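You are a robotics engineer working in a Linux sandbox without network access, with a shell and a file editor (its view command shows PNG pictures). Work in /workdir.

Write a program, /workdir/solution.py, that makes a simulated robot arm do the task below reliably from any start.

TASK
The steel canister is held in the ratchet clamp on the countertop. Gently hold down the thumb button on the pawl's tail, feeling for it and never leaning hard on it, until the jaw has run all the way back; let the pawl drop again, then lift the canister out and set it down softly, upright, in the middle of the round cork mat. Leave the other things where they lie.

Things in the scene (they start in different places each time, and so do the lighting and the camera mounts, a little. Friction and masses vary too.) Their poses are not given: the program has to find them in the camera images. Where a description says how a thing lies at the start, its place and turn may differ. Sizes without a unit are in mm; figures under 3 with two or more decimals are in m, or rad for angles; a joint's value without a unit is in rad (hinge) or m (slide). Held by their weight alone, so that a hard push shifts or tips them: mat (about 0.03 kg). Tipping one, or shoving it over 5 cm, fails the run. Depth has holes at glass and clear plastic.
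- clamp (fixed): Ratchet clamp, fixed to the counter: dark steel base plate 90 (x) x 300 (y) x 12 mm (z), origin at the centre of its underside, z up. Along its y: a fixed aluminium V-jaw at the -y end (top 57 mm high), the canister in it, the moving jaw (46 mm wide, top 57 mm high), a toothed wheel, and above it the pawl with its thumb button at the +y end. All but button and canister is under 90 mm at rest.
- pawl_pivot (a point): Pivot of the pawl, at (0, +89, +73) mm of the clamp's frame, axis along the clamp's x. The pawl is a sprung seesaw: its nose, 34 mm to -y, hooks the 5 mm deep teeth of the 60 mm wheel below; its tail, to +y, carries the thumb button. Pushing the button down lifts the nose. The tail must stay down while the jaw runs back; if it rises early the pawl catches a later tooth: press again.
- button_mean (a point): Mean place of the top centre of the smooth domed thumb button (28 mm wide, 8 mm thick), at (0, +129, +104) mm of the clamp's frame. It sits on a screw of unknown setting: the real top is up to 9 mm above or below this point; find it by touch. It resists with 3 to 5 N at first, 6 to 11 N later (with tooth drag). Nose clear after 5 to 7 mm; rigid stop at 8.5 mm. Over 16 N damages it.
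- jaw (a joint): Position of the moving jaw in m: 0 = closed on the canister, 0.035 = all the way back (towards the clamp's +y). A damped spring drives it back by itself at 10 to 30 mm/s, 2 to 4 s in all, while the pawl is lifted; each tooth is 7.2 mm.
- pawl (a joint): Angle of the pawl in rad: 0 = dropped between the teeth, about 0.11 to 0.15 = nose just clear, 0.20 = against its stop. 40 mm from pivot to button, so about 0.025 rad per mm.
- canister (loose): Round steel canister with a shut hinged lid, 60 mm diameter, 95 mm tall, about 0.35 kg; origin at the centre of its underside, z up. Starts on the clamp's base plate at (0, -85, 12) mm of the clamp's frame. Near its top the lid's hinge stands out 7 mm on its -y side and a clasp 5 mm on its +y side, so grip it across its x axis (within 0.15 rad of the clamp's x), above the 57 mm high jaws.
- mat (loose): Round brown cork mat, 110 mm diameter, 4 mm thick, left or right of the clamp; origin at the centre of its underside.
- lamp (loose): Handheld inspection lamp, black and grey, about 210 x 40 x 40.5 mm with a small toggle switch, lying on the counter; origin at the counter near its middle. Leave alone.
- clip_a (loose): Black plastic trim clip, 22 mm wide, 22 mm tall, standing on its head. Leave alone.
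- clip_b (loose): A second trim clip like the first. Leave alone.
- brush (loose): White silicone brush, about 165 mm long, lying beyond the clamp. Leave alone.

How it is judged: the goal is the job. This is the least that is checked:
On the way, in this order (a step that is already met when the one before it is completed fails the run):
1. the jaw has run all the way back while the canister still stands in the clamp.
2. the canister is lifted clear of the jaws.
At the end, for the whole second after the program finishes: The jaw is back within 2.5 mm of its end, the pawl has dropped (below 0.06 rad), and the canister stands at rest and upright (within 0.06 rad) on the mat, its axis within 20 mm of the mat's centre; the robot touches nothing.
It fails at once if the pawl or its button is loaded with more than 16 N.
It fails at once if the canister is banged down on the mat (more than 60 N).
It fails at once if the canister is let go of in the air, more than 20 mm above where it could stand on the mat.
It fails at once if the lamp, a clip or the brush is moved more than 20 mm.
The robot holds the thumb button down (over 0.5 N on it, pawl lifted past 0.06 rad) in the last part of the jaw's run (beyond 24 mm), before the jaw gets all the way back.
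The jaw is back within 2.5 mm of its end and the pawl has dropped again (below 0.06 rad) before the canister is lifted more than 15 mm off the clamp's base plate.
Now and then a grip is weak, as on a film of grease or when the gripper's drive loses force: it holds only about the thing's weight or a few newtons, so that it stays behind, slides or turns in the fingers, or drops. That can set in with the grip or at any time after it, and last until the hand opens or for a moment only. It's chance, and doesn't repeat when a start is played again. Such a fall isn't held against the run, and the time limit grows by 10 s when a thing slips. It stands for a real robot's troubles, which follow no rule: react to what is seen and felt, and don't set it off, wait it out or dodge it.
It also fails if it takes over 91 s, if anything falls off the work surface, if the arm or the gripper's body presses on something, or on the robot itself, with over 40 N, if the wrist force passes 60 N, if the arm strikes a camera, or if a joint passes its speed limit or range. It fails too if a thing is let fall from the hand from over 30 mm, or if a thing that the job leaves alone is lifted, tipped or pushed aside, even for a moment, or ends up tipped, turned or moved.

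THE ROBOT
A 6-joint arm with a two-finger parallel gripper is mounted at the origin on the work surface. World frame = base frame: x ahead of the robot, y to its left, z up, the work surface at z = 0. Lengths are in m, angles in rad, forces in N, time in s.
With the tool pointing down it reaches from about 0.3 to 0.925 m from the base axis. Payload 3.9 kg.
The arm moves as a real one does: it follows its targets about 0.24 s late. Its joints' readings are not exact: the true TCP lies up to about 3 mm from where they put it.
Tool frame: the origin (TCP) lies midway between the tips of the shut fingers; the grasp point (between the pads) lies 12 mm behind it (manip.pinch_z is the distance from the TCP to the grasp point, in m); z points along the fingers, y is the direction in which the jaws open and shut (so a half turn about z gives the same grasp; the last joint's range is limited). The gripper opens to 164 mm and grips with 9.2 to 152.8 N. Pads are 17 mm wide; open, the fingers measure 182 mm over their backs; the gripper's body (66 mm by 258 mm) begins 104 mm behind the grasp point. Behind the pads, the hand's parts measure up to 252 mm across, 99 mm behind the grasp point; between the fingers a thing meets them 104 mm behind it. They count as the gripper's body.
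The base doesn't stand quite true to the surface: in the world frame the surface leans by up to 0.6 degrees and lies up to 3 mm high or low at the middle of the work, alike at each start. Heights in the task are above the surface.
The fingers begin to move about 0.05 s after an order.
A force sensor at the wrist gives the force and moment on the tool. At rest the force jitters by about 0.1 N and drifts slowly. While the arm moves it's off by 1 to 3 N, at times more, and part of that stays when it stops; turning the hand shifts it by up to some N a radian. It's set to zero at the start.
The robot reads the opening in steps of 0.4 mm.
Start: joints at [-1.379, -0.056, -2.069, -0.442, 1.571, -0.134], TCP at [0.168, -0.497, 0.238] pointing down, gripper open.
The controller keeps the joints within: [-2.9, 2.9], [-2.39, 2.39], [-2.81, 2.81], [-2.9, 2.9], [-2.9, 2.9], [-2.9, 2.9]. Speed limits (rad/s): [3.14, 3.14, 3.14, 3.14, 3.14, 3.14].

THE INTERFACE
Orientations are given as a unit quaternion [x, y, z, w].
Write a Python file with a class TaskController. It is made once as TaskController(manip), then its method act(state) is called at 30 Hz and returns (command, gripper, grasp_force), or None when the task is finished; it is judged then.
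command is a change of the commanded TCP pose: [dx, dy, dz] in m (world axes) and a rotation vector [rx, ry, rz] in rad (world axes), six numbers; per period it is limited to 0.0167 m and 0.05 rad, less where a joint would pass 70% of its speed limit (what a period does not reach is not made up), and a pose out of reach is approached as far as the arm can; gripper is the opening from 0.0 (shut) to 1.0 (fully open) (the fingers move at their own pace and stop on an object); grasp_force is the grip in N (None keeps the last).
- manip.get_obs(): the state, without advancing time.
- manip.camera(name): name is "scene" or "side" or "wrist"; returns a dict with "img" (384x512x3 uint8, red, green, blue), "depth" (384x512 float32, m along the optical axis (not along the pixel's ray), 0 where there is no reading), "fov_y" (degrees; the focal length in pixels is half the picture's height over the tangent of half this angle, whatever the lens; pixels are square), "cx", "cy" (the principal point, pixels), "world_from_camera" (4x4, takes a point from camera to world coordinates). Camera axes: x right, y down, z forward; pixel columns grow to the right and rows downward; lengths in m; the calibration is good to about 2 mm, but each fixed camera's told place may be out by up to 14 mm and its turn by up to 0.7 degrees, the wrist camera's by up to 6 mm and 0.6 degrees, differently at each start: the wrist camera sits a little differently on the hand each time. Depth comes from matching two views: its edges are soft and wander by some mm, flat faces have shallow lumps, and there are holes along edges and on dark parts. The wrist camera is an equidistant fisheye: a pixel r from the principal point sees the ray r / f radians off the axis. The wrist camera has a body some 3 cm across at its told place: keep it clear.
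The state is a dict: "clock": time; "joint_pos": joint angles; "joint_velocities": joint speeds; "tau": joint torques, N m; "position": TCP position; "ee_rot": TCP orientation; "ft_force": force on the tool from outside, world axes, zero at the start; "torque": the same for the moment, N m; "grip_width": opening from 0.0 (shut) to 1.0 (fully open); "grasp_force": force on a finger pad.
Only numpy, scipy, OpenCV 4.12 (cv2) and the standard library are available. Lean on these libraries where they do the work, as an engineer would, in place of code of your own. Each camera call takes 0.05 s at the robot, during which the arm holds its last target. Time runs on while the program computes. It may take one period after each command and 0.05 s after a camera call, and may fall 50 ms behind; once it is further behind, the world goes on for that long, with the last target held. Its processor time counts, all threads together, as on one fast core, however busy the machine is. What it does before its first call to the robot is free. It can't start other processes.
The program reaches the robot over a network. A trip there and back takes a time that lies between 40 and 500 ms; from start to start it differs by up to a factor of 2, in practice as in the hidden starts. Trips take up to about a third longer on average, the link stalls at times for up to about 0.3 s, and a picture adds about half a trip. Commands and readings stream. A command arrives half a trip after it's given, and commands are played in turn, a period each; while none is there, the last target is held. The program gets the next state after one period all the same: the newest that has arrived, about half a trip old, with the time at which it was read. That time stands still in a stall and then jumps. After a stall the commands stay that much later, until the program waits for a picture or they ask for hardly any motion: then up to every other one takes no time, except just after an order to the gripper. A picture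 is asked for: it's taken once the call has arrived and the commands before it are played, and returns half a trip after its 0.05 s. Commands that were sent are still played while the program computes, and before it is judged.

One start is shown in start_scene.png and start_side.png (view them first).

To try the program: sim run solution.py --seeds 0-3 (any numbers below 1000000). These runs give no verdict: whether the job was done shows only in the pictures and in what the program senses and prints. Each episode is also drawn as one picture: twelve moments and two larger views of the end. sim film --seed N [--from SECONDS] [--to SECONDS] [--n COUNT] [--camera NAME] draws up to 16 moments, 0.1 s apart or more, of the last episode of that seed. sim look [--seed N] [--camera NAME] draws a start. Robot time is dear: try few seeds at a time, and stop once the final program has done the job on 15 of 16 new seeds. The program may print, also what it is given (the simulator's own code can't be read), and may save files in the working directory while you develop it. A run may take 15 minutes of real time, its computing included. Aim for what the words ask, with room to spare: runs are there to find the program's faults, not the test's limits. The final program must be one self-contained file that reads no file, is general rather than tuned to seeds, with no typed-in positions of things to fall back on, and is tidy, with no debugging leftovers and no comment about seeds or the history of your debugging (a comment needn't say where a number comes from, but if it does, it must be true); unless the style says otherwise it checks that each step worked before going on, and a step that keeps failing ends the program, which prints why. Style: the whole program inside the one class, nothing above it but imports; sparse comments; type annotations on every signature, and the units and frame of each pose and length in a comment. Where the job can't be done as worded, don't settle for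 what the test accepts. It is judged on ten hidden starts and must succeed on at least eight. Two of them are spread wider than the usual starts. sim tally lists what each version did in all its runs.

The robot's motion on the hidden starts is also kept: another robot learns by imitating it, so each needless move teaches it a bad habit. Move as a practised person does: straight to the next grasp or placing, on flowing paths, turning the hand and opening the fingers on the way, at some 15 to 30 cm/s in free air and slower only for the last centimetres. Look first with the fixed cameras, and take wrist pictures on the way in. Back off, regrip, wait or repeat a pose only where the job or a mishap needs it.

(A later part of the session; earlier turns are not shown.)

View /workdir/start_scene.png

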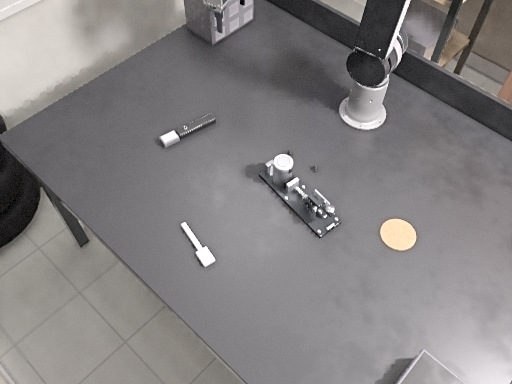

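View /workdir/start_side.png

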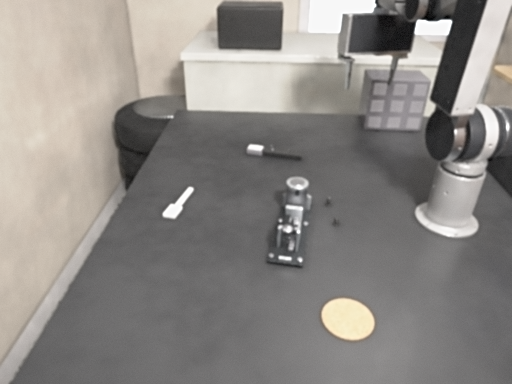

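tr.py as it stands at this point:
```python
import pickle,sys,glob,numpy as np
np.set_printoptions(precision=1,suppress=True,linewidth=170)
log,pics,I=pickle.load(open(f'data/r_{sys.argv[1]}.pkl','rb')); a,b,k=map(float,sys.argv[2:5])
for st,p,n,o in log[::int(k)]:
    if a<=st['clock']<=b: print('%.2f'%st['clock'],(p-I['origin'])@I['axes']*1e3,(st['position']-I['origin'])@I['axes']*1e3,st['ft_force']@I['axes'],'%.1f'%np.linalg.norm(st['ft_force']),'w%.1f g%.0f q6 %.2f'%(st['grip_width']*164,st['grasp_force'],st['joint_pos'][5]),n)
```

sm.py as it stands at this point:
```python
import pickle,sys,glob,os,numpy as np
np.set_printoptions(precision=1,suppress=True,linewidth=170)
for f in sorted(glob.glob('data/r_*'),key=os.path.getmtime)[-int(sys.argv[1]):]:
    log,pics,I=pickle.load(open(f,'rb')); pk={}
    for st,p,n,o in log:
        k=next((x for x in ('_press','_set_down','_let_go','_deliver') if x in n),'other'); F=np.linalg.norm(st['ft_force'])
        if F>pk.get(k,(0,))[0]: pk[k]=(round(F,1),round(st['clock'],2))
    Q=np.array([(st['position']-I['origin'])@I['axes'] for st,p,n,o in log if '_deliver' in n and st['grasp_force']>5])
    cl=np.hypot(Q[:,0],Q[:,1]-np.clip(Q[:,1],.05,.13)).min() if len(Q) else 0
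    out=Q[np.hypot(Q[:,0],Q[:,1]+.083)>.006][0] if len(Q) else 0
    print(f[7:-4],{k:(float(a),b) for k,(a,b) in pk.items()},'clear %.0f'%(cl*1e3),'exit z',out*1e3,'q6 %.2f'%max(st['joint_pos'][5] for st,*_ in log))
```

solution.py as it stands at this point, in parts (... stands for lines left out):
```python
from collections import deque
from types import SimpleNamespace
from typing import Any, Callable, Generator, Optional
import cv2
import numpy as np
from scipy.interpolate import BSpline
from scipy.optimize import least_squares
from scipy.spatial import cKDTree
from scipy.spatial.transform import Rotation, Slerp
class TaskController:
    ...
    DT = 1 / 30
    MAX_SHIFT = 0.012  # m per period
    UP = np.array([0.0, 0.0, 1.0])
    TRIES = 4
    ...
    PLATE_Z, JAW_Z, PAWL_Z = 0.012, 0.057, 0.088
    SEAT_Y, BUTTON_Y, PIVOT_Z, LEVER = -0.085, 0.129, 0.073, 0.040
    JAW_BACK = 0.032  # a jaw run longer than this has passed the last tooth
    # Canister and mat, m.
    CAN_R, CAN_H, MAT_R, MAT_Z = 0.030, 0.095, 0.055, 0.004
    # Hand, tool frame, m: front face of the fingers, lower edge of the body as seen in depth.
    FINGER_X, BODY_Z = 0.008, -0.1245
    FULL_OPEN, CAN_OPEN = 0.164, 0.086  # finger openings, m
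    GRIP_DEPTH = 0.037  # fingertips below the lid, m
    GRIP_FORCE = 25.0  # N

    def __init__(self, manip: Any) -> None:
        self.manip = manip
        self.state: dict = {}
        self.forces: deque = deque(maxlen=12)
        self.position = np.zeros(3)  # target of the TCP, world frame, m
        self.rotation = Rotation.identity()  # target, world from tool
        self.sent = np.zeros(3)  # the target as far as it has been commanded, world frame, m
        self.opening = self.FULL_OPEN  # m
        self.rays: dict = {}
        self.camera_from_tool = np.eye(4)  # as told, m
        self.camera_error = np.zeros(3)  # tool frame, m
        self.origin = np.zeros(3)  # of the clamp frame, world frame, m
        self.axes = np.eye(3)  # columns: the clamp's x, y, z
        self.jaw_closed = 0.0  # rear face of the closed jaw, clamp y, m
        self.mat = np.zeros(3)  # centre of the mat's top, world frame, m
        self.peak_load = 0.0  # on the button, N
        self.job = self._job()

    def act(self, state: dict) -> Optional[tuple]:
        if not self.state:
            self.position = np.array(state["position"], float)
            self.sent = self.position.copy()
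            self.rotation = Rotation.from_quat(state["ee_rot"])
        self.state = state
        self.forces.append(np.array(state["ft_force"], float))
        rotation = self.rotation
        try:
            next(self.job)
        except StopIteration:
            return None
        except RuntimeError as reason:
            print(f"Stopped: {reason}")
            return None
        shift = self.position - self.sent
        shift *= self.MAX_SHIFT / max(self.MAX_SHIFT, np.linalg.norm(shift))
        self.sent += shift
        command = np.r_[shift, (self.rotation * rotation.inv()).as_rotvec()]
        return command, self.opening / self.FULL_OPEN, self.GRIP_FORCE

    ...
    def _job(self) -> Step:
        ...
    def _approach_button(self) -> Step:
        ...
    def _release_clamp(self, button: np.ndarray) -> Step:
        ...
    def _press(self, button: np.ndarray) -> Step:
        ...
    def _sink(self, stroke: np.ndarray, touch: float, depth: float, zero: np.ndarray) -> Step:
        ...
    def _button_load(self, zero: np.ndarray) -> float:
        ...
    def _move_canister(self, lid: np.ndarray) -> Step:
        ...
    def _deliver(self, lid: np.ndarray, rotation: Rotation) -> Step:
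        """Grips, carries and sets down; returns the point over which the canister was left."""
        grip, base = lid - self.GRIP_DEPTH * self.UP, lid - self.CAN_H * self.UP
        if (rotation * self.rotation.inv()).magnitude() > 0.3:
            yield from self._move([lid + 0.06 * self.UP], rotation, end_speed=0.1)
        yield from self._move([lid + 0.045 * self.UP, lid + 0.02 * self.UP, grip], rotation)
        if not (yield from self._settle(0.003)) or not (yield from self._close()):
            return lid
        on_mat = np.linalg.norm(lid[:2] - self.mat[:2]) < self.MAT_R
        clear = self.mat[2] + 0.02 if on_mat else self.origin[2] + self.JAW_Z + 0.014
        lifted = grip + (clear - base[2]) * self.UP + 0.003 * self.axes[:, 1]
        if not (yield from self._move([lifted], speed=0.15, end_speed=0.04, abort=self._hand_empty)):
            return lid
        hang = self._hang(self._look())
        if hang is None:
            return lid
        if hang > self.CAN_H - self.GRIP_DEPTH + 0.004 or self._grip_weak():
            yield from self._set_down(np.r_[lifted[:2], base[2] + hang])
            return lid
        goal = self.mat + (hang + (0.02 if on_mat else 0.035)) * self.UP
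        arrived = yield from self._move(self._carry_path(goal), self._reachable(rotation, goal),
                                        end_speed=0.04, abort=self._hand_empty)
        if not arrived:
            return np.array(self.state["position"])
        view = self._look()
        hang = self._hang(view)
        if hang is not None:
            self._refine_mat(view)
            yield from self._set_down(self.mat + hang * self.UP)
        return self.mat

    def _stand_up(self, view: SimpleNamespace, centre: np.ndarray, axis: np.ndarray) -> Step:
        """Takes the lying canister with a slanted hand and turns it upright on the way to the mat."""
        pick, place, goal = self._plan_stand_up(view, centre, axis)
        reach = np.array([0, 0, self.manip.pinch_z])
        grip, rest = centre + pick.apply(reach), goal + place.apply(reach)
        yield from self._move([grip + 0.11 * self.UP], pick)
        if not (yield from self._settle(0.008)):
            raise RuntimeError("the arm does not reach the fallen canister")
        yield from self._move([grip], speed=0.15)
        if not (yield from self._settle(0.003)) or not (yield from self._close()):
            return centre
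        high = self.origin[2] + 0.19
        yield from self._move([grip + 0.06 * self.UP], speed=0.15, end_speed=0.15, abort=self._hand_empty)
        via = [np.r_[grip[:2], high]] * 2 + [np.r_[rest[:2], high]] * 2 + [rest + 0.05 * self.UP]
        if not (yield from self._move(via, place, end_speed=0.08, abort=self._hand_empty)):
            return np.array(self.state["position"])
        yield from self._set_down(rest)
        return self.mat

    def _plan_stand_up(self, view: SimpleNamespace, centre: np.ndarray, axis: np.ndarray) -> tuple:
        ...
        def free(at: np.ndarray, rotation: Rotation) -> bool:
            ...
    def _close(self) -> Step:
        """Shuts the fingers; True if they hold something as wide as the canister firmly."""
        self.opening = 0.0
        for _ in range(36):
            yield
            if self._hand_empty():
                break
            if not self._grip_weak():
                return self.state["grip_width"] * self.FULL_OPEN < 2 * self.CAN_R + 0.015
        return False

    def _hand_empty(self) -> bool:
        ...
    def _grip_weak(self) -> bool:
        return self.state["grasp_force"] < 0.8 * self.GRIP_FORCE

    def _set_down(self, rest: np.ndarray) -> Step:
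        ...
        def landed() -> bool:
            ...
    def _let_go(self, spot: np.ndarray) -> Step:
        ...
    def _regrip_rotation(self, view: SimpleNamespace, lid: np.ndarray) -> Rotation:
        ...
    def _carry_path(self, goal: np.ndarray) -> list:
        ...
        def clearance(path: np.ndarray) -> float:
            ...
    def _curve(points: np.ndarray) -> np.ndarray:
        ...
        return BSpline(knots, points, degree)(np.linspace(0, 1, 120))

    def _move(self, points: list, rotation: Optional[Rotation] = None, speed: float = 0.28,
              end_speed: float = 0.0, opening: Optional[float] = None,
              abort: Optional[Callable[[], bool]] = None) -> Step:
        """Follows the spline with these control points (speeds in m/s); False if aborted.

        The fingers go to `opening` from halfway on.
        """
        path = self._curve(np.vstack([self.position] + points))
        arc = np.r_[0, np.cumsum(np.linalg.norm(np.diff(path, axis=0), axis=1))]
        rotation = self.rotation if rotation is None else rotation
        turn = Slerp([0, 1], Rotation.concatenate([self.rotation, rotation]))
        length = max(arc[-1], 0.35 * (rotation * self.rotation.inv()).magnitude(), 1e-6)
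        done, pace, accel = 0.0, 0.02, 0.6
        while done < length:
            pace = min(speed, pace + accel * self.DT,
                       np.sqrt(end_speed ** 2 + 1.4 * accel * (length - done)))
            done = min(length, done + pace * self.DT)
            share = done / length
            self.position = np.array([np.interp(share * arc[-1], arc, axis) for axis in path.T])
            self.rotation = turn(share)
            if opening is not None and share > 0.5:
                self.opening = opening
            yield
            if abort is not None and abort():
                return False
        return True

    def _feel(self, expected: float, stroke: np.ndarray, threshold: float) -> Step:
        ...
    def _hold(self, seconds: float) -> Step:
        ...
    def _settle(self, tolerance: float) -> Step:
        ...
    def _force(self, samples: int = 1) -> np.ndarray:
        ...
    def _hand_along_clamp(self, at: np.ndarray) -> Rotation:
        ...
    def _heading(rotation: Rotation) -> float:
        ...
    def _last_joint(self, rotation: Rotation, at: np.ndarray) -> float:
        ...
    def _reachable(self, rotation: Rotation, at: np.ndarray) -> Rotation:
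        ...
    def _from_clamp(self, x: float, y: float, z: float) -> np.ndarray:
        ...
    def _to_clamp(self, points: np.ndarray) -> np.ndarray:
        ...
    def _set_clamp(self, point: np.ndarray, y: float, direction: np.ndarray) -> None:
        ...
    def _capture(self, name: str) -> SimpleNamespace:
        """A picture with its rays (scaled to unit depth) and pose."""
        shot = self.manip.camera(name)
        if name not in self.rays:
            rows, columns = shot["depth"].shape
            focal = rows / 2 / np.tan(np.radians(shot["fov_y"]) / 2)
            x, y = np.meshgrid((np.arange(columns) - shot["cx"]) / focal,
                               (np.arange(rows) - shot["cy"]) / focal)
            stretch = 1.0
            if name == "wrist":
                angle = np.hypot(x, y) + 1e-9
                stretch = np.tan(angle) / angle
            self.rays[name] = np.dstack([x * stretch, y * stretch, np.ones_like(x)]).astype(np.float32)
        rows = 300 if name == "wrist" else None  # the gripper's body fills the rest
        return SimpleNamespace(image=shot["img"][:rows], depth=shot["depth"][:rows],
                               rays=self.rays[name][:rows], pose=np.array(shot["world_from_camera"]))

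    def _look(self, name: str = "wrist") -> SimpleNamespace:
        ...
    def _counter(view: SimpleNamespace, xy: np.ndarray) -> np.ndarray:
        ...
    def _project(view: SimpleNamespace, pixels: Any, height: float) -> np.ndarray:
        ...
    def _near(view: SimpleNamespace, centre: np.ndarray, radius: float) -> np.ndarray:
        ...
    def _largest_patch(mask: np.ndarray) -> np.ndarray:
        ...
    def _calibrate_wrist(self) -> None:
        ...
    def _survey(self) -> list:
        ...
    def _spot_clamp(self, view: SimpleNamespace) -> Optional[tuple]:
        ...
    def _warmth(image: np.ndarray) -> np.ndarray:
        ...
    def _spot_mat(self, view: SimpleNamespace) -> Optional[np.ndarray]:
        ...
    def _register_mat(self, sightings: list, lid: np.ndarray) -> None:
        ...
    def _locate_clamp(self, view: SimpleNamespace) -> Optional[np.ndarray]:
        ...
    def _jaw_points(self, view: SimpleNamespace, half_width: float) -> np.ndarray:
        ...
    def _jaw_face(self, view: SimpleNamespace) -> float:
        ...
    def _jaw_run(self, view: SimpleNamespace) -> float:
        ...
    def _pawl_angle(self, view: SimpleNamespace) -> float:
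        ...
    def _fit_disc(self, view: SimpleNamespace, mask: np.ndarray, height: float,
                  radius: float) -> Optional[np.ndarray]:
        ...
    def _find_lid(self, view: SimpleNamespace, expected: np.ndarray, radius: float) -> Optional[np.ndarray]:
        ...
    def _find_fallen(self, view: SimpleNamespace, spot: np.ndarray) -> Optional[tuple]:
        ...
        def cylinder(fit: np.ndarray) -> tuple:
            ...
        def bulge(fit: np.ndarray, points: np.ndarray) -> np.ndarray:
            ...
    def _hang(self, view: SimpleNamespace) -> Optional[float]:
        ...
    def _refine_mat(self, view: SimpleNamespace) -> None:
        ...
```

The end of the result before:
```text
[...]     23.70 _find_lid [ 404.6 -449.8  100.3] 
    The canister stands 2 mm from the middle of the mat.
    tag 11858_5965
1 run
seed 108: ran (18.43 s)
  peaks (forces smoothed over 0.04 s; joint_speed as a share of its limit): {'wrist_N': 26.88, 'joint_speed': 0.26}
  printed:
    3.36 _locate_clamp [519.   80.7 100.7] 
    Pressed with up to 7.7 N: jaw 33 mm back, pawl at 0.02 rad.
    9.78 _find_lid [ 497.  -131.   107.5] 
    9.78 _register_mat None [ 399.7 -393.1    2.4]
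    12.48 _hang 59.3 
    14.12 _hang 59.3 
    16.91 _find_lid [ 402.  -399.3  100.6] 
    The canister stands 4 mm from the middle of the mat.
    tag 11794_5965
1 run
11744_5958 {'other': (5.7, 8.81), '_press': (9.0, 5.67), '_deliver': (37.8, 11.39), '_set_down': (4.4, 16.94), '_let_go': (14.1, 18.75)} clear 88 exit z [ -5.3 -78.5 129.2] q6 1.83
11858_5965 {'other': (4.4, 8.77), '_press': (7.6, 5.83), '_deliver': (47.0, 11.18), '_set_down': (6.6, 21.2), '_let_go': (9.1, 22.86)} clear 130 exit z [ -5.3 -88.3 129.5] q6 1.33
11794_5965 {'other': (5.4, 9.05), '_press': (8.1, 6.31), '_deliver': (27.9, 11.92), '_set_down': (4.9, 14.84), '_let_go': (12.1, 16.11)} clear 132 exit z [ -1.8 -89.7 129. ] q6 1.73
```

```bash
cd /workdir; python3 tr.py 11744_5958 11.1 11.8 1 | cut -c1-125; echo; python3 tr.py 11858_5965 10.9 11.6 1 | cut -c1-125; echo;python3 tr.py 11858_5965 13.7 14.5 2 | cut -c1-125; echo; python3 tr.py 11794_5965 11.7 12.3 1 | cut -c1-125; python3 g.py 3 | head -3
```

```text
11.12 [ -1.  -83.7  73. ] [ -0.8 -84.4  74.2] [-0.1 -0.4  0.3] 0.5 w84.3 g0 q6 0.89 _move_canister/_deliver/_close
11.16 [ -1.  -83.7  73. ] [ -0.9 -84.4  74.1] [-0.1 -0.1  0.3] 0.4 w80.8 g0 q6 0.89 _move_canister/_deliver/_close
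11.19 [ -1.  -83.7  73. ] [ -0.9 -84.4  74. ] [-0.  -0.4  0.5] 0.7 w76.8 g0 q6 0.89 _move_canister/_deliver/_close
11.22 [ -1.  -83.7  73. ] [ -0.9 -84.4  73.9] [ 0.1 -0.1  0.4] 0.5 w72.4 g0 q6 0.89 _move_canister/_deliver/_close
11.25 [ -1.  -83.7  73. ] [ -1.  -84.3  73.8] [ 0.  -0.1  0.3] 0.3 w68.8 g0 q6 0.89 _move_canister/_deliver/_close
11.29 [ -1.  -83.7  73. ] [ -1.3 -84.4  73.7] [-25.2  11.1  25.1] 37.3 w62.5 g13 q6 0.89 _move_canister/_deliver/_close
11.32 [ -1.  -83.6  74.3] [ -2.4 -84.8  73.3] [-17.9  13.1  27.7] 35.5 w59.7 g25 q6 0.89 _move_canister/_deliver/_move
11.36 [ -1.  -83.5  76.3] [ -2.3 -84.8  73.3] [-20.5  11.4  29. ] 37.3 w59.7 g25 q6 0.89 _move_canister/_deliver/_move
11.39 [ -1.  -83.4  79. ] [ -2.3 -84.8  73.3] [-20.8  11.6  29.3] 37.8 w59.7 g25 q6 0.89 _move_canister/_deliver/_move
11.43 [ -1.  -83.2  82.3] [ -2.3 -84.8  73.2] [-20.8  11.2  29.5] 37.8 w59.7 g25 q6 0.89 _move_canister/_deliver/_move
11.45 [ -1.  -83.   86.3] [ -2.3 -84.8  73.3] [-20.7  11.3  29.4] 37.7 w59.7 g25 q6 0.89 _move_canister/_deliver/_move
11.49 [ -1.  -82.7  91. ] [ -2.3 -84.8  73.3] [-20.4  11.   28.6] 36.8 w59.7 g25 q6 0.89 _move_canister/_deliver/_move
11.53 [ -1.  -82.5  95.9] [ -2.1 -84.5  73.3] [-1.6 -0.5 -1.9] 2.6 w59.7 g15 q6 0.89 _move_canister/_deliver/_move
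11.56 [ -1.  -82.2 100.9] [ -1.8 -84.   73.4] [ 0.4 -1.2 -1.4] 1.8 w59.7 g11 q6 0.89 _move_canister/_deliver/_move
11.58 [ -1.  -81.9 105.9] [ -1.9 -83.8  73.7] [ 0.6 -0.7 -1.8] 2.0 w59.7 g10 q6 0.89 _move_canister/_deliver/_move
11.62 [ -1.  -81.7 110.8] [ -2.1 -83.5  74.7] [ 0.6 -0.5 -1.3] 1.5 w59.7 g10 q6 0.89 _move_canister/_deliver/_move
11.66 [ -1.  -81.4 115.1] [ -2.2 -83.4  76.3] [ 0.4 -0.8 -2. ] 2.1 w59.7 g10 q6 0.89 _move_canister/_deliver/_move
11.69 [ -1.  -81.2 118.9] [ -2.2 -83.4  78.5] [ 0.  -0.2 -1.9] 1.9 w59.7 g10 q6 0.89 _move_canister/_deliver/_move
11.72 [ -1.  -81.1 122.3] [ -2.1 -83.4  81.3] [-1.1 -0.8 -1.7] 2.2 w59.7 g10 q6 0.89 _move_canister/_deliver/_move
11.76 [ -1.  -80.9 125.1] [ -2.1 -83.4  84.6] [-0.5 -0.2 -2.1] 2.2 w59.7 g10 q6 0.89 _move_canister/_deliver/_move
11.79 [ -1.  -80.8 127.4] [ -2.  -83.3  88.2] [-0.8 -0.9 -1.3] 1.8 w59.7 g10 q6 0.89 _move_canister/_deliver/_move

10.91 [ -0.3 -84.1  72.9] [ -0.2 -84.8  74.8] [ 0.2  0.3 -0.3] 0.4 w85.9 g0 q6 0.95 _move_canister/_deliver/_close
10.93 [ -0.3 -84.1  72.9] [ -0.1 -84.8  74.6] [ 0.3  0.7 -0.5] 0.9 w85.9 g0 q6 0.95 _move_canister/_deliver/_close
10.97 [ -0.3 -84.1  72.9] [ -0.2 -84.8  74.4] [ 0.2  0.6 -0.2] 0.7 w85.5 g0 q6 0.95 _move_canister/_deliver/_close
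11.01 [ -0.3 -84.1  72.9] [ -0.2 -84.7  74.1] [ 0.2  0.3 -0.4] 0.6 w82.0 g0 q6 0.95 _move_canister/_deliver/_close
11.04 [ -0.3 -84.1  72.9] [ -0.2 -84.7  74. ] [ 0.1  0.2 -0. ] 0.3 w78.0 g0 q6 0.95 _move_canister/_deliver/_close
11.07 [ -0.3 -84.1  72.9] [ -0.3 -84.7  73.9] [-0.1  0.1 -0.2] 0.3 w73.2 g0 q6 0.95 _move_canister/_deliver/_close
11.10 [ -0.3 -84.1  72.9] [ -0.3 -84.7  73.9] [ 0.1  0.1 -0.2] 0.2 w70.0 g0 q6 0.95 _move_canister/_deliver/_close
11.14 [ -0.3 -84.1  72.9] [ -0.3 -84.7  73.7] [-0.2  1.9  1.8] 2.7 w63.7 g2 q6 0.95 _move_canister/_deliver/_close
11.18 [ -0.3 -84.   74.2] [ -1.7 -85.1  73.3] [-34.6   9.8  30.2] 47.0 w59.7 g28 q6 0.95 _move_canister/_deliver/_move
11.21 [ -0.3 -83.9  76.2] [ -1.6 -85.1  73.3] [-21.9  11.2  28.1] 37.3 w59.7 g25 q6 0.95 _move_canister/_deliver/_move
11.24 [ -0.3 -83.7  78.9] [ -1.6 -85.   73.3] [-21.2  11.1  27.2] 36.2 w59.7 g25 q6 0.95 _move_canister/_deliver/_move
11.28 [ -0.3 -83.6  82.2] [ -1.6 -85.   73.3] [-21.3  11.1  27.2] 36.3 w59.7 g25 q6 0.95 _move_canister/_deliver/_move
11.30 [ -0.3 -83.3  86.2] [ -1.6 -85.1  73.4] [-21.3  11.2  27.2] 36.3 w59.7 g25 q6 0.95 _move_canister/_deliver/_move
11.34 [ -0.3 -83.1  90.9] [ -1.5 -85.   73.4] [-19.3   9.8  21.4] 30.4 w59.7 g25 q6 0.95 _move_canister/_deliver/_move
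11.38 [ -0.3 -82.8  95.9] [ -1.4 -84.8  73.4] [-0.8  0.6 -1.6] 1.9 w59.7 g25 q6 0.95 _move_canister/_deliver/_move
11.41 [ -0.3 -82.6 100.9] [ -1.4 -84.3  73.5] [ 0.4 -0.2 -3.7] 3.7 w59.7 g25 q6 0.95 _move_canister/_deliver/_move
11.43 [ -0.3 -82.3 105.9] [ -1.5 -83.9  73.9] [-0.3  0.1 -4.2] 4.2 w59.7 g25 q6 0.95 _move_canister/_deliver/_move
11.47 [ -0.3 -82.  110.7] [ -1.8 -83.7  75.3] [-1.  -0.4 -4.2] 4.3 w59.7 g25 q6 0.95 _move_canister/_deliver/_move
11.50 [ -0.3 -81.8 115. ] [ -1.8 -83.6  76.7] [-0.4 -0.2 -3.8] 3.9 w59.7 g25 q6 0.95 _move_canister/_deliver/_move
11.54 [ -0.3 -81.6 118.9] [ -1.8 -83.6  80. ] [-1.2  0.1 -3.5] 3.7 w59.7 g25 q6 0.95 _move_canister/_deliver/_move
11.57 [ -0.3 -81.4 122.2] [ -1.8 -83.6  82.3] [-0.9  0.5 -4.3] 4.4 w59.7 g25 q6 0.95 _move_canister/_deliver/_move
11.60 [ -0.3 -81.3 125.1] [ -1.5 -83.7  86. ] [-0.5  0.1 -3.8] 3.8 w59.7 g25 q6 0.95 _move_canister/_deliver/_move

13.75 [ -0.6 -84.4  71.6] [ -0.4 -84.9  72.6] [0.2 0.3 0.1] 0.4 w70.0 g0 q6 0.95 _move_canister/_deliver/_close
13.82 [ -0.6 -84.3  72.9] [ -0.5 -84.8  72.4] [-4.5  5.6  7.9] 10.7 w59.7 g26 q6 0.95 _move_canister/_deliver/_move
13.89 [ -0.6 -84.1  77.6] [ -0.6 -84.9  72.4] [-5.1  4.4  8.3] 10.7 w59.7 g25 q6 0.95 _move_canister/_deliver/_move
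13.96 [ -0.6 -83.7  84.9] [ -0.6 -84.8  72.4] [-4.9  4.5  8.2] 10.6 w59.7 g25 q6 0.95 _move_canister/_deliver/_move
14.03 [ -0.6 -83.2  94.6] [ -0.6 -84.8  72.4] [-0.2 -0.2 -1.1] 1.1 w59.7 g25 q6 0.95 _move_canister/_deliver/_move
14.09 [ -0.6 -82.7 104.6] [ -1.4 -84.2  72.7] [ 0.2 -0.2 -5.3] 5.3 w59.7 g25 q6 0.95 _move_canister/_deliver/_move
14.16 [ -0.6 -82.2 114. ] [ -2.3 -83.6  75.1] [-0.1  0.6 -6.5] 6.6 w59.7 g25 q6 0.95 _move_canister/_deliver/_move
14.22 [ -0.6 -81.8 121.4] [ -2.2 -83.7  80.9] [-0.8 -0.3 -6.3] 6.3 w59.7 g25 q6 0.95 _move_canister/_deliver/_move
14.29 [ -0.6 -81.5 126.9] [ -1.8 -83.9  88.5] [ 0.1  0.8 -4.4] 4.5 w59.7 g25 q6 0.95 _move_canister/_deliver/_move
14.36 [ -0.6 -81.4 129. ] [ -1.5 -83.7  96.9] [ 0.3 -0.3 -4.1] 4.1 w59.7 g25 q6 0.95 _move_canister/_deliver/_move

11.72 [  0.  -83.8  72.1] [  0.3 -84.4  73.3] [ 0.6 -0.2  0. ] 0.6 w84.7 g0 q6 1.28 _move_canister/_deliver/_close
11.75 [  0.  -83.8  72.1] [  0.3 -84.4  73.1] [ 0.3 -0.2  0. ] 0.3 w82.0 g0 q6 1.28 _move_canister/_deliver/_close
11.78 [  0.  -83.8  72.1] [  0.3 -84.4  73. ] [ 0.3 -0.4 -0.2] 0.5 w78.0 g0 q6 1.28 _move_canister/_deliver/_close
11.81 [  0.  -83.8  72.1] [  0.2 -84.4  73. ] [ 0.4 -0.3 -0.1] 0.6 w74.4 g0 q6 1.28 _move_canister/_deliver/_close
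11.85 [  0.  -83.8  72.1] [  0.2 -84.4  72.9] [ 0.3 -0.5 -0.2] 0.6 w68.8 g0 q6 1.28 _move_canister/_deliver/_close
11.88 [  0.  -83.8  72.1] [  0.2 -84.4  72.8] [ 0.2 -0.4  0.1] 0.5 w64.9 g0 q6 1.28 _move_canister/_deliver/_close
11.92 [  0.  -83.7  73.4] [  0.  -84.1  72.7] [-15.7  10.3  20.6] 27.9 w59.7 g26 q6 1.28 _move_canister/_deliver/_move
11.95 [  0.  -83.6  75.4] [  0.  -84.   72.7] [-14.4   5.3  22. ] 26.8 w59.7 g25 q6 1.28 _move_canister/_deliver/_move
11.98 [  0.  -83.5  78.1] [  0.1 -84.   72.7] [-14.5   5.1  22. ] 26.9 w59.7 g25 q6 1.28 _move_canister/_deliver/_move
12.02 [  0.  -83.3  81.4] [  0.1 -84.   72.7] [-14.7   5.2  21.8] 26.8 w59.7 g25 q6 1.28 _move_canister/_deliver/_move
12.05 [  0.  -83.1  85.4] [  0.  -84.   72.7] [-14.6   5.   22. ] 26.9 w59.7 g25 q6 1.28 _move_canister/_deliver/_move
12.08 [  0.  -82.8  90.1] [  0.1 -84.   72.7] [-14.5   5.1  22. ] 26.9 w59.7 g25 q6 1.28 _move_canister/_deliver/_move
12.12 [  0.  -82.6  95.1] [  0.  -84.   72.7] [-12.2   4.4  15.9] 20.5 w59.7 g25 q6 1.28 _move_canister/_deliver/_move
12.15 [  0.  -82.3 100.1] [ -0.1 -83.9  72.8] [ 0.8  0.8 -0. ] 1.1 w59.7 g25 q6 1.28 _move_canister/_deliver/_move
12.18 [  0.  -82.  105.1] [ -0.6 -83.8  72.9] [ 0.7  0.1 -4.2] 4.2 w59.7 g25 q6 1.28 _move_canister/_deliver/_move
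12.22 [  0.  -81.8 110. ] [ -1.2 -83.6  73.3] [-0.3  0.1 -5. ] 5.0 w59.7 g25 q6 1.28 _move_canister/_deliver/_move
12.25 [  0.  -81.6 114.4] [ -1.6 -83.5  74.6] [ 0.4 -0.  -5.6] 5.6 w59.7 g25 q6 1.28 _move_canister/_deliver/_move
12.28 [  0.  -81.3 118.3] [ -1.6 -83.5  76.6] [ 0.1 -1.  -4.8] 4.9 w59.7 g25 q6 1.28 _move_canister/_deliver/_move
11744_5958 [ -2.3 -84.8  73.3] [-20.5  11.4  29. ] lid [ -1.1 -83.2 110.1] jaw -0.4 [-1.5  3.  -2. ] tool [ -0.2  71.5 137.1]
11858_5965 [ -1.6 -85.   73.3] [-21.2  11.1  27.2] lid [ -0.3 -83.3 109.9] jaw -0.7 [-1.4  2.2  1.9] tool [ -0.   75.2 140.9]
11794_5965 [  0.1 -84.   72.7] [-14.5   5.1  22. ] lid [ -0.1 -83.4 109.2] jaw -0.4 [-3.3  1.4  1.3] tool [ -0.2  65.2 141.8]
/workdir/g.py:22: RuntimeWarning: Mean of empty slice.
  Q=L[(abs(L[:,2]+37)<3)&(L[:,0]>14)&(L[:,0]<26)&(abs(L[:,1])<30)]; o.append(('lid',round(Q[:,1].mean(),1)))
numpy/_core/_methods.py:144: RuntimeWarning: invalid value encountered in scalar divide
  ret = ret.dtype.type(ret / rcount)
```

```bash
cd /workdir; python3 - <<'E'
s=open('solution.py').read()
def sub(a,b):
    global s
    assert s.count(a)==1,a
    s=s.replace(a,b)
sub("    GRIP_FORCE = 25.0  # N\n","    SOFT_GRIP, FIRM_GRIP = 9.5, 25.0  # N\n")
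sub("        self.rays: dict = {}\n","        self.grip_force = self.FIRM_GRIP\n        self.rays: dict = {}\n")
sub("self.FULL_OPEN, self.GRIP_FORCE","self.FULL_OPEN, self.grip_force")
sub("0.8 * self.GRIP_FORCE","0.8 * self.grip_force")
sub('''        """Shuts the fingers; True if they hold something as wide as the canister firmly."""
        self.opening = 0.0
''','''        """Shuts the fingers; True if they hold something as wide as the canister.

        They shut softly, since a firm grip slightly off centre wedges it into the V-jaw.
        """
        self.opening, self.grip_force = 0.0, self.SOFT_GRIP
''')
sub("""        if not (yield from self._move([lifted], speed=0.15, end_speed=0.04, abort=self._hand_empty)):
""","""        if not (yield from self._move([lifted], speed=0.15, end_speed=0.04,
                                      grip_force=self.FIRM_GRIP, abort=self._hand_empty)):
""")
sub("""        high = self.origin[2] + 0.19
""","""        self.grip_force = self.FIRM_GRIP
        high = self.origin[2] + 0.19
""")
sub("""              abort: Optional[Callable[[], bool]] = None) -> Step:""","""              grip_force: Optional[float] = None, abort: Optional[Callable[[], bool]] = None) -> Step:""")
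sub("The fingers go to `opening` from halfway on.","`opening` and `grip_force` apply from halfway on.")
sub("""            if opening is not None and share > 0.5:
                self.opening = opening
""","""            if share > 0.5:
                self.opening = opening or self.opening
                self.grip_force = grip_force or self.grip_force
""")
sub("""        shot = self.manip.camera(name)
""","""        shot = self.manip.camera(name)
        self.state = self.manip.get_obs()
""")
open('solution.py','w').write(s)
E
(cat solution.py dbg_tail.py; echo "QUIET=('_spot_clamp','_spot_mat','_jaw_run','_calibrate_wrist','_refine_mat','_locate_clamp','_register_mat')") > dbg.py; sim run dbg.py --seeds 111 | grep -v drawn;  sim run dbg.py --seeds 114 | grep -v drawn; python3 sm.py 2;python3 tr.py 11858_5965 11 11.9 1 | cut -c1-125
```

```text
seed 111: ran (18.36 s)
  peaks (forces smoothed over 0.04 s; joint_speed as a share of its limit): {'wrist_N': 29.12, 'joint_speed': 0.26}
  printed:
    Pressed with up to 8.3 N: jaw 34 mm back, pawl at 0.00 rad.
    9.46 _find_lid [ 473.8 -208.9  108.5] 
    12.00 _hang 59.5 
    14.32 _hang 59.5 
    17.03 _find_lid [369.5 221.7  96.1] 
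    The canister stands 1 mm from the middle of the mat.
    tag 11744_5958
1 run
seed 114: ran (16.83 s)
  peaks (forces smoothed over 0.04 s; joint_speed as a share of its limit): {'wrist_N': 29.06, 'joint_speed': 0.21}
  printed:
    Pressed with up to 7.5 N: jaw 34 mm back, pawl at -0.00 rad.
    9.40 _find_lid [ 556.6 -206.   107.8] 
    11.84 _hang 59.3 
    13.46 _hang 59.3 
    15.51 _find_lid [ 405.3 -451.1  100.3] 
    The canister stands 3 mm from the middle of the mat.
    tag 11858_5965
1 run
11744_5958 {'other': (5.7, 8.81), '_press': (9.0, 5.67), '_deliver': (29.5, 11.43), '_set_down': (4.7, 14.88), '_let_go': (17.8, 16.05)} clear 88 exit z [ -4.8 -78.1 129.2] q6 1.83
11858_5965 {'other': (4.4, 8.77), '_press': (7.6, 5.83), '_deliver': (29.2, 11.3), '_set_down': (5.7, 14.06), '_let_go': (11.5, 14.56)} clear 132 exit z [ -4.5 -87.3 129. ] q6 1.33
11.01 [ -0.3 -84.1  72.9] [ -0.2 -84.7  74.1] [ 0.2  0.3 -0.4] 0.6 w82.0 g0 q6 0.95 _move_canister/_deliver/_close
11.04 [ -0.3 -84.1  72.9] [ -0.2 -84.7  74. ] [ 0.1  0.2 -0. ] 0.3 w78.0 g0 q6 0.95 _move_canister/_deliver/_close
11.07 [ -0.3 -84.1  72.9] [ -0.3 -84.7  73.9] [-0.1  0.1 -0.2] 0.3 w73.2 g0 q6 0.95 _move_canister/_deliver/_close
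11.10 [ -0.3 -84.1  72.9] [ -0.3 -84.7  73.9] [ 0.1  0.1 -0.2] 0.2 w70.0 g0 q6 0.95 _move_canister/_deliver/_close
11.14 [ -0.3 -84.1  72.9] [ -0.3 -84.7  73.7] [-0.2  1.9  1.8] 2.7 w63.7 g2 q6 0.95 _move_canister/_deliver/_close
11.18 [ -0.3 -84.   74.2] [ -1.  -84.9  73.4] [-19.4   7.5  17.9] 27.4 w61.7 g10 q6 0.95 _move_canister/_deliver/_move
11.21 [ -0.3 -83.9  76.2] [ -1.5 -85.2  73.2] [-19.4   7.4  18.5] 27.8 w60.5 g10 q6 0.95 _move_canister/_deliver/_move
11.24 [ -0.3 -83.7  78.9] [ -1.7 -85.2  73.2] [-18.9   8.2  20.3] 28.9 w60.5 g10 q6 0.95 _move_canister/_deliver/_move
11.28 [ -0.3 -83.6  82.2] [ -1.7 -85.2  73.2] [-18.7   8.5  20.7] 29.2 w60.5 g9 q6 0.95 _move_canister/_deliver/_move
11.30 [ -0.3 -83.3  86.2] [ -1.7 -85.2  73.2] [-18.8   8.6  20.7] 29.2 w60.5 g10 q6 0.95 _move_canister/_deliver/_move
11.34 [ -0.3 -83.1  90.9] [ -1.7 -85.2  73.2] [-18.4   8.1  19.4] 27.9 w60.5 g9 q6 0.95 _move_canister/_deliver/_move
11.38 [ -0.3 -82.8  95.9] [ -1.9 -85.1  73.3] [-14.6   5.1  10.9] 18.9 w59.7 g10 q6 0.95 _move_canister/_deliver/_move
11.41 [ -0.3 -82.6 100.9] [ -1.9 -84.6  73.4] [ 0.3 -0.8 -5.4] 5.4 w59.7 g10 q6 0.95 _move_canister/_deliver/_move
11.43 [ -0.3 -82.3 105.9] [ -1.9 -84.   73.7] [-0.4  0.7 -5.8] 5.9 w59.7 g9 q6 0.95 _move_canister/_deliver/_move
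11.47 [ -0.3 -82.  110.7] [ -2.2 -83.5  74.9] [-1.3 -0.2 -6.4] 6.5 w59.7 g9 q6 0.95 _move_canister/_deliver/_move
11.50 [ -0.3 -81.8 115. ] [ -2.3 -83.4  76.3] [-0.9 -0.2 -6. ] 6.1 w59.7 g9 q6 0.95 _move_canister/_deliver/_move
11.54 [ -0.3 -81.6 118.9] [ -2.2 -83.5  79.5] [-1.  -0.1 -5.6] 5.7 w59.7 g25 q6 0.95 _move_canister/_deliver/_move
11.57 [ -0.3 -81.4 122.2] [ -2.  -83.5  82. ] [-0.4  0.3 -6.3] 6.3 w59.7 g25 q6 0.95 _move_canister/_deliver/_move
11.60 [ -0.3 -81.3 125.1] [ -1.7 -83.6  85.7] [-0.1  0.  -5.5] 5.5 w59.7 g25 q6 0.95 _move_canister/_deliver/_move
11.64 [ -0.3 -81.1 127.4] [ -1.4 -83.6  90.8] [ 0.7 -0.6 -4.7] 4.8 w59.7 g25 q6 0.95 _move_canister/_deliver/_move
11.67 [ -0.3 -81.1 129. ] [ -1.3 -83.5  93.9] [-0.1 -0.8 -4.9] 4.9 w59.7 g25 q6 0.95 _move_canister/_deliver/_move
11.71 [ -1.2 -82.1 129. ] [ -1.2 -83.3  99.1] [ 0.7 -0.3 -5.1] 5.2 w59.7 g25 q6 0.95 _move_canister/_deliver/_move
11.88 [ -2.5 -83.6 128.9] [ -0.8 -82.5 117.8] [ 0.1 -0.  -4. ] 4.0 w59.7 g25 q6 0.95 _move_canister/_deliver/_move
11.90 [ -4.2 -85.6 128.9] [ -0.8 -82.5 119.8] [-0.2 -0.  -3.6] 3.6 w59.7 g25 q6 0.95 _move_canister/_deliver/_move
```

```bash
cd /workdir; sim run solution.py --seeds 200-207 | grep -v drawn | sed 's/(forces smoothed.*limit)//'
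```

```text
seed 200: ran (19.47 s)
  peaks : {'wrist_N': 8.46, 'joint_speed': 0.25}
  printed:
    Pressed with up to 8.3 N: jaw 33 mm back, pawl at 0.01 rad.
    The canister stands 2 mm from the middle of the mat.
seed 201: ran (18.52 s)
  peaks : {'wrist_N': 10.57, 'joint_speed': 0.22}
  printed:
    Pressed with up to 7.4 N: jaw 35 mm back, pawl at 0.00 rad.
    The canister stands 3 mm from the middle of the mat.
seed 202: ran (19.17 s)
  peaks : {'wrist_N': 17.23, 'joint_speed': 0.22}
  printed:
    Pressed with up to 8.5 N: jaw 35 mm back, pawl at -0.00 rad.
    The canister stands 1 mm from the middle of the mat.
seed 203: ran (18.25 s)
  peaks : {'wrist_N': 11.62, 'joint_speed': 0.25}
  printed:
    Pressed with up to 7.3 N: jaw 33 mm back, pawl at -0.00 rad.
    The canister stands 4 mm from the middle of the mat.
seed 204: ran (19.04 s)
  peaks : {'wrist_N': 11.72, 'joint_speed': 0.27}
  printed:
    Pressed with up to 7.3 N: jaw 35 mm back, pawl at 0.01 rad.
    The canister stands 3 mm from the middle of the mat.
seed 205: ran (18.44 s)
  peaks : {'wrist_N': 10.72, 'joint_speed': 0.25}
  printed:
    Pressed with up to 7.6 N: jaw 33 mm back, pawl at -0.00 rad.
    The canister stands 4 mm from the middle of the mat.
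seed 206: ran (17.84 s)
  peaks : {'wrist_N': 16.64, 'joint_speed': 0.24}
  printed:
    Pressed with up to 8.1 N: jaw 34 mm back, pawl at -0.01 rad.
    The canister stands 3 mm from the middle of the mat.
seed 207: ran (18.36 s)
  peaks : {'wrist_N': 12.84, 'joint_speed': 0.22}
  printed:
    Pressed with up to 7.9 N: jaw 33 mm back, pawl at -0.01 rad.
    The canister stands 2 mm from the middle of the mat.
8 run
```

```bash
cd /workdir; sim run solution.py --seeds 208-215 | grep -v drawn | sed 's/(forces smoothed.*limit)//'; python3 - <<'E'
import cv2,glob,numpy as np
fs=[sorted(glob.glob(f'pics/film_*_{s}.png'))[-1] for s in range(200,216)]
t=[]
for f in fs:
    im=cv2.imread(f); t.append(np.hstack([im[:225,:300],im[450:675,900:],cv2.resize(im[675:,600:],(300,225))]))
cv2.imwrite('a.png',np.vstack([np.hstack(t[i:i+2]) for i in range(0,16,2)]))
E
sim tally | tail -8
```

View /workdir/a.png

```text
seed 208: ran (19.7 s)
  peaks : {'wrist_N': 16.96, 'joint_speed': 0.24}
  printed:
    Pressed with up to 8.3 N: jaw 34 mm back, pawl at -0.01 rad.
    The canister stands 2 mm from the middle of the mat.
seed 209: ran (19.65 s)
  peaks : {'wrist_N': 15.82, 'joint_speed': 0.27}
  printed:
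    Pressed with up to 8.1 N: jaw 33 mm back, pawl at -0.02 rad.
    The canister stands 2 mm from the middle of the mat.
seed 210: ran (18.63 s)
  peaks : {'wrist_N': 10.0, 'joint_speed': 0.24}
  printed:
    Pressed with up to 7.3 N: jaw 34 mm back, pawl at -0.00 rad.
    The canister stands 1 mm from the middle of the mat.
seed 211: ran (18.55 s)
  peaks : {'wrist_N': 8.42, 'joint_speed': 0.21}
  printed:
    Pressed with up to 8.6 N: jaw 34 mm back, pawl at 0.00 rad.
    The canister stands 3 mm from the middle of the mat.
seed 212: ran (19.76 s)
  peaks : {'wrist_N': 18.84, 'joint_speed': 0.2}
  printed:
    Pressed with up to 8.7 N: jaw 33 mm back, pawl at -0.01 rad.
    The canister stands 2 mm from the middle of the mat.
seed 213: ran (21.77 s)
  peaks : {'wrist_N': 12.5, 'joint_speed': 0.24}
  printed:
    Pressed with up to 8.8 N: jaw 33 mm back, pawl at 0.00 rad.
    The canister stands 274 mm from the middle of the mat.
    The canister stands 2 mm from the middle of the mat.
seed 214: ran (20.81 s)
  peaks : {'wrist_N': 18.14, 'joint_speed': 0.24}
  printed:
    Pressed with up to 7.7 N: jaw 33 mm back, pawl at 0.01 rad.
    The canister stands 236 mm from the middle of the mat.
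    The canister stands 1 mm from the middle of the mat.
seed 215: ran (19.07 s)
  peaks : {'wrist_N': 23.72, 'joint_speed': 0.21}
  printed:
    Pressed with up to 7.3 N: jaw 33 mm back, pawl at -0.03 rad.
    The canister stands 6 mm from the middle of the mat.
8 run
version 12, d2.py: 1 runs, on seeds 6; peak wrist force 13 N, highest fall 36 mm, largest shift of a thing to be left alone 9 mm
version 13, d3.py: 2 runs, on seeds 8-9; peak wrist force 20 N, highest fall 43 mm, largest shift of a thing to be left alone 58 mm
version 14, d2.py: 1 runs, on seeds 6; peak wrist force 13 N, highest fall 36 mm, largest shift of a thing to be left alone 9 mm
version 15, d4.py: 1 runs, on seeds 11; peak wrist force 8 N, highest fall 0 mm, largest shift of a thing to be left alone 0 mm
version 16, solution.py: 16 runs, on seeds 100-115; peak wrist force 38 N, highest fall 0 mm, largest shift of a thing to be left alone 0 mm
version 17, dbg.py: 3 runs, on seeds 108,111,114; peak wrist force 38 N, highest fall 0 mm, largest shift of a thing to be left alone 0 mm
version 18, dbg.py: 2 runs, on seeds 111,114; peak wrist force 29 N, highest fall 0 mm, largest shift of a thing to be left alone 0 mm
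version 19, solution.py as it stands: 16 runs, on seeds 200-215; peak wrist force 24 N, highest fall 0 mm, largest shift of a thing to be left alone 0 mm
```

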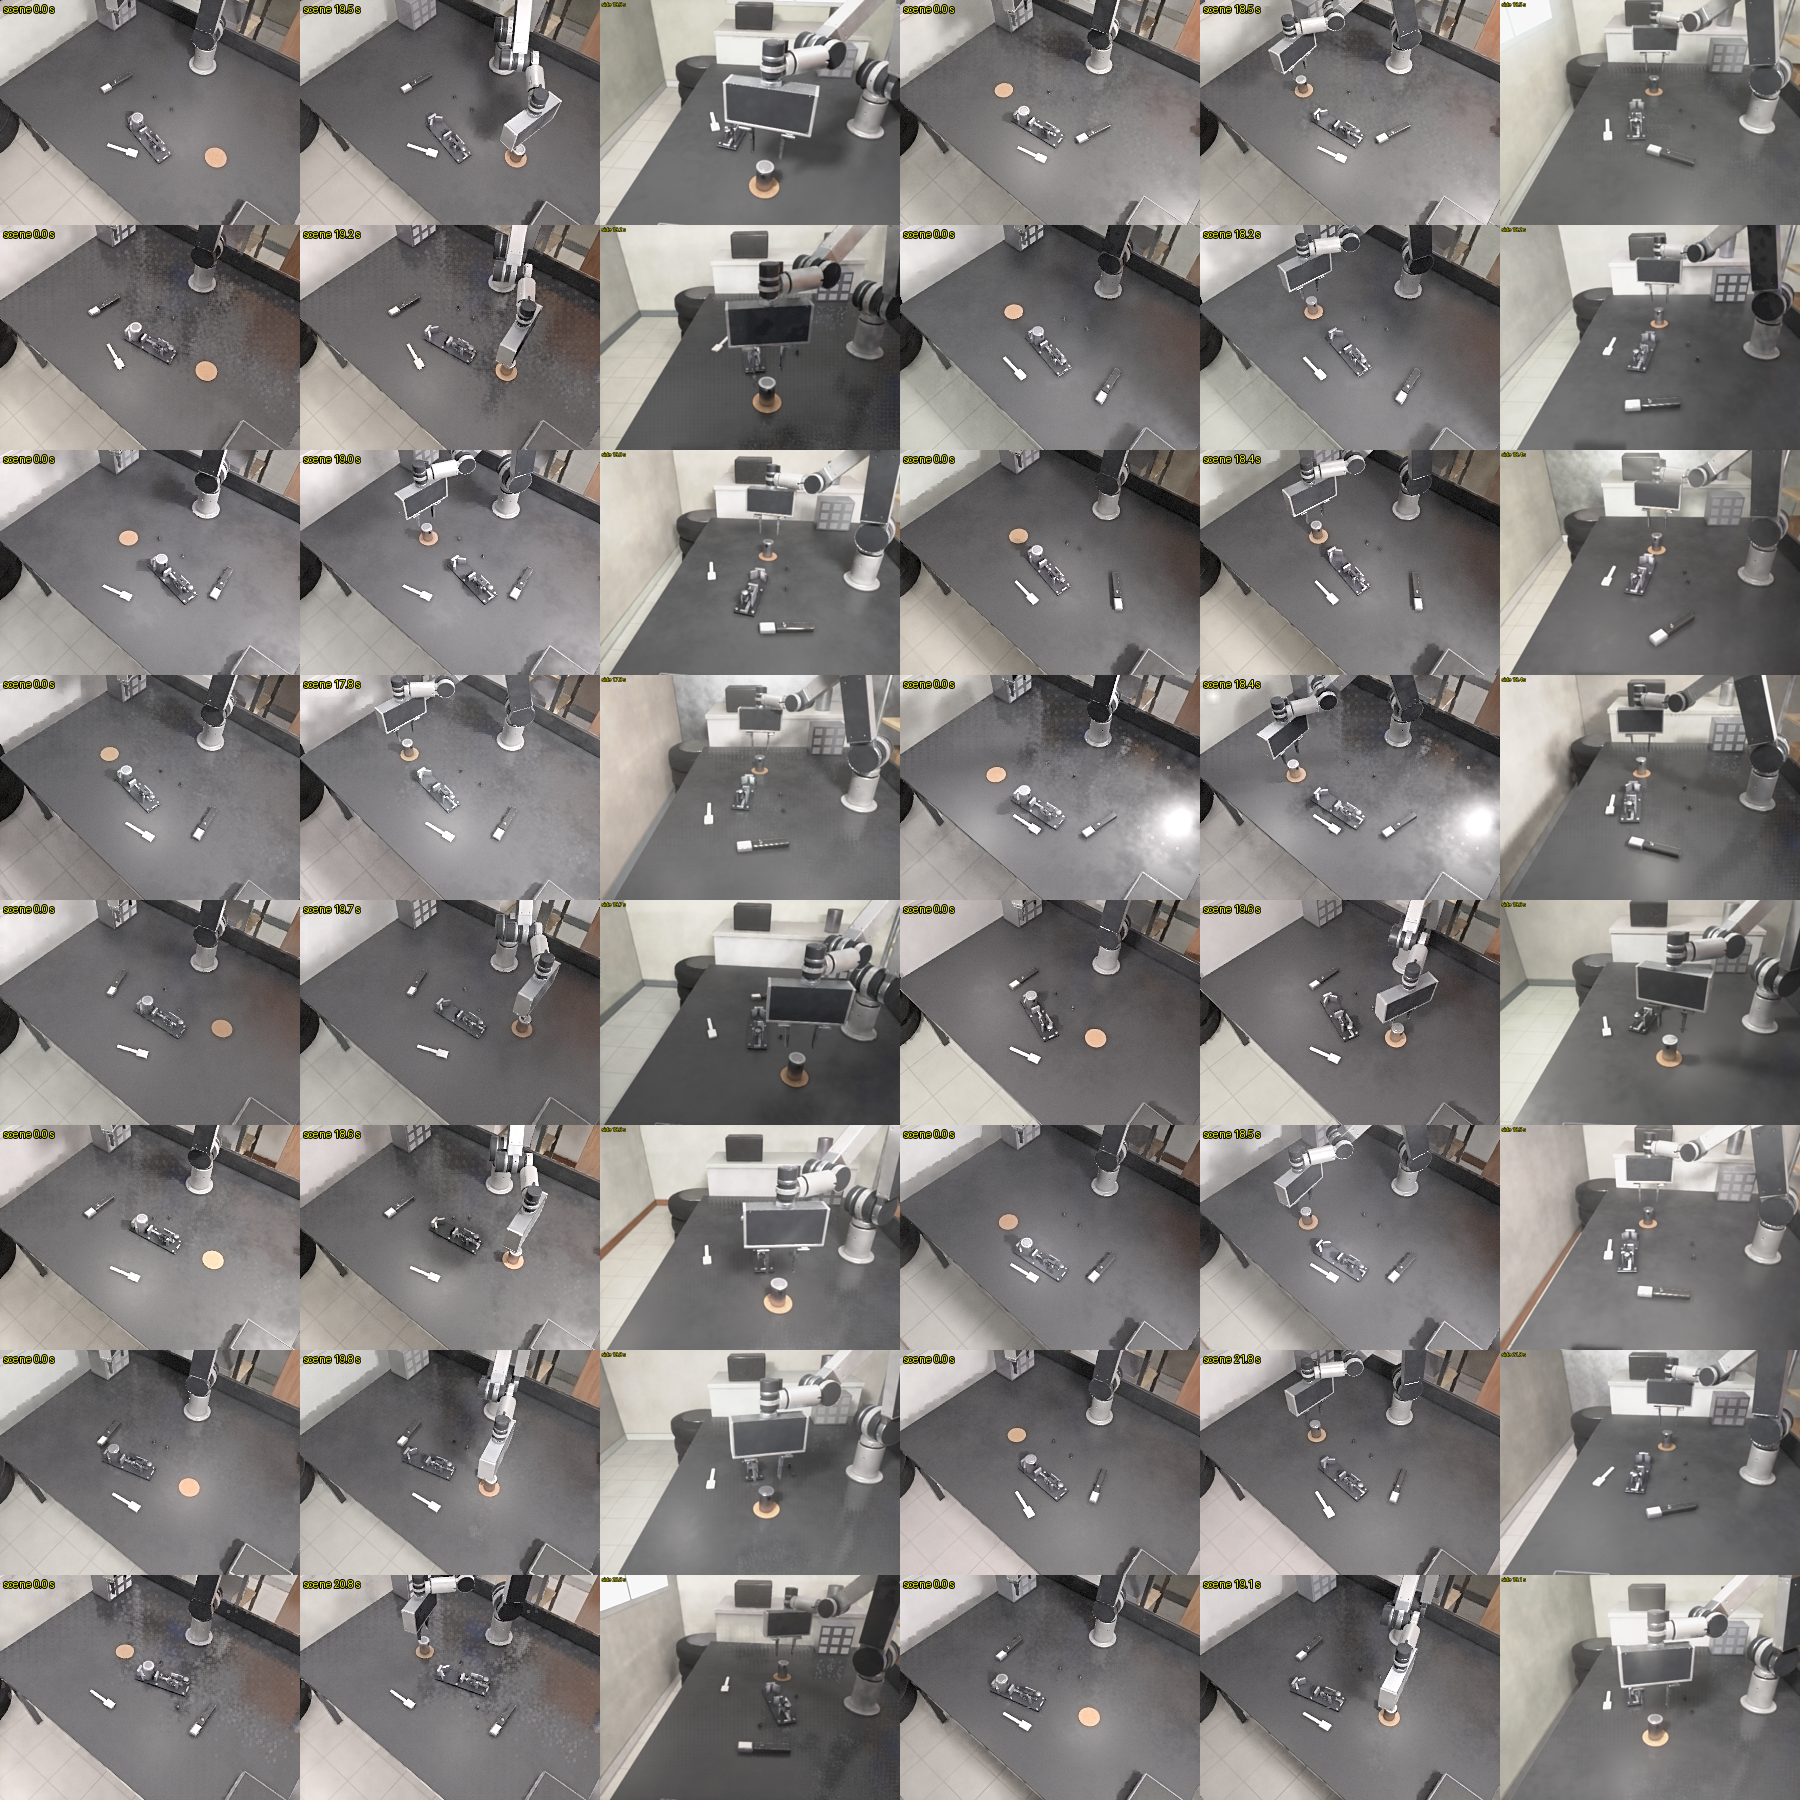

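```bash
cd /workdir; sim tally; grep -n -i -E "seed|pickle|open\(|debug" solution.py; wc -l solution.py
```

```text
versions 1-7: 22 runs
version 8, d3.py: 1 runs, on seeds 8; peak wrist force 20 N, highest fall 0 mm, largest shift of a thing to be left alone 0 mm
version 9, d2.py: 2 runs, on seeds 6-7; peak wrist force 47 N, highest fall 36 mm, largest shift of a thing to be left alone 33 mm
version 10, d2.py: 1 runs, on seeds 6; peak wrist force 32 N, highest fall 36 mm, largest shift of a thing to be left alone 33 mm
version 11, d3.py: 2 runs, on seeds 8-9; peak wrist force 20 N, highest fall 36 mm, largest shift of a thing to be left alone 0 mm
version 12, d2.py: 1 runs, on seeds 6; peak wrist force 13 N, highest fall 36 mm, largest shift of a thing to be left alone 9 mm
version 13, d3.py: 2 runs, on seeds 8-9; peak wrist force 20 N, highest fall 43 mm, largest shift of a thing to be left alone 58 mm
version 14, d2.py: 1 runs, on seeds 6; peak wrist force 13 N, highest fall 36 mm, largest shift of a thing to be left alone 9 mm
version 15, d4.py: 1 runs, on seeds 11; peak wrist force 8 N, highest fall 0 mm, largest shift of a thing to be left alone 0 mm
version 16, solution.py: 16 runs, on seeds 100-115; peak wrist force 38 N, highest fall 0 mm, largest shift of a thing to be left alone 0 mm
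version 17, dbg.py: 3 runs, on seeds 108,111,114; peak wrist force 38 N, highest fall 0 mm, largest shift of a thing to be left alone 0 mm
version 18, dbg.py: 2 runs, on seeds 111,114; peak wrist force 29 N, highest fall 0 mm, largest shift of a thing to be left alone 0 mm
version 19, solution.py as it stands: 16 runs, on seeds 200-215; peak wrist force 24 N, highest fall 0 mm, largest shift of a thing to be left alone 0 mm
778 solution.py
```

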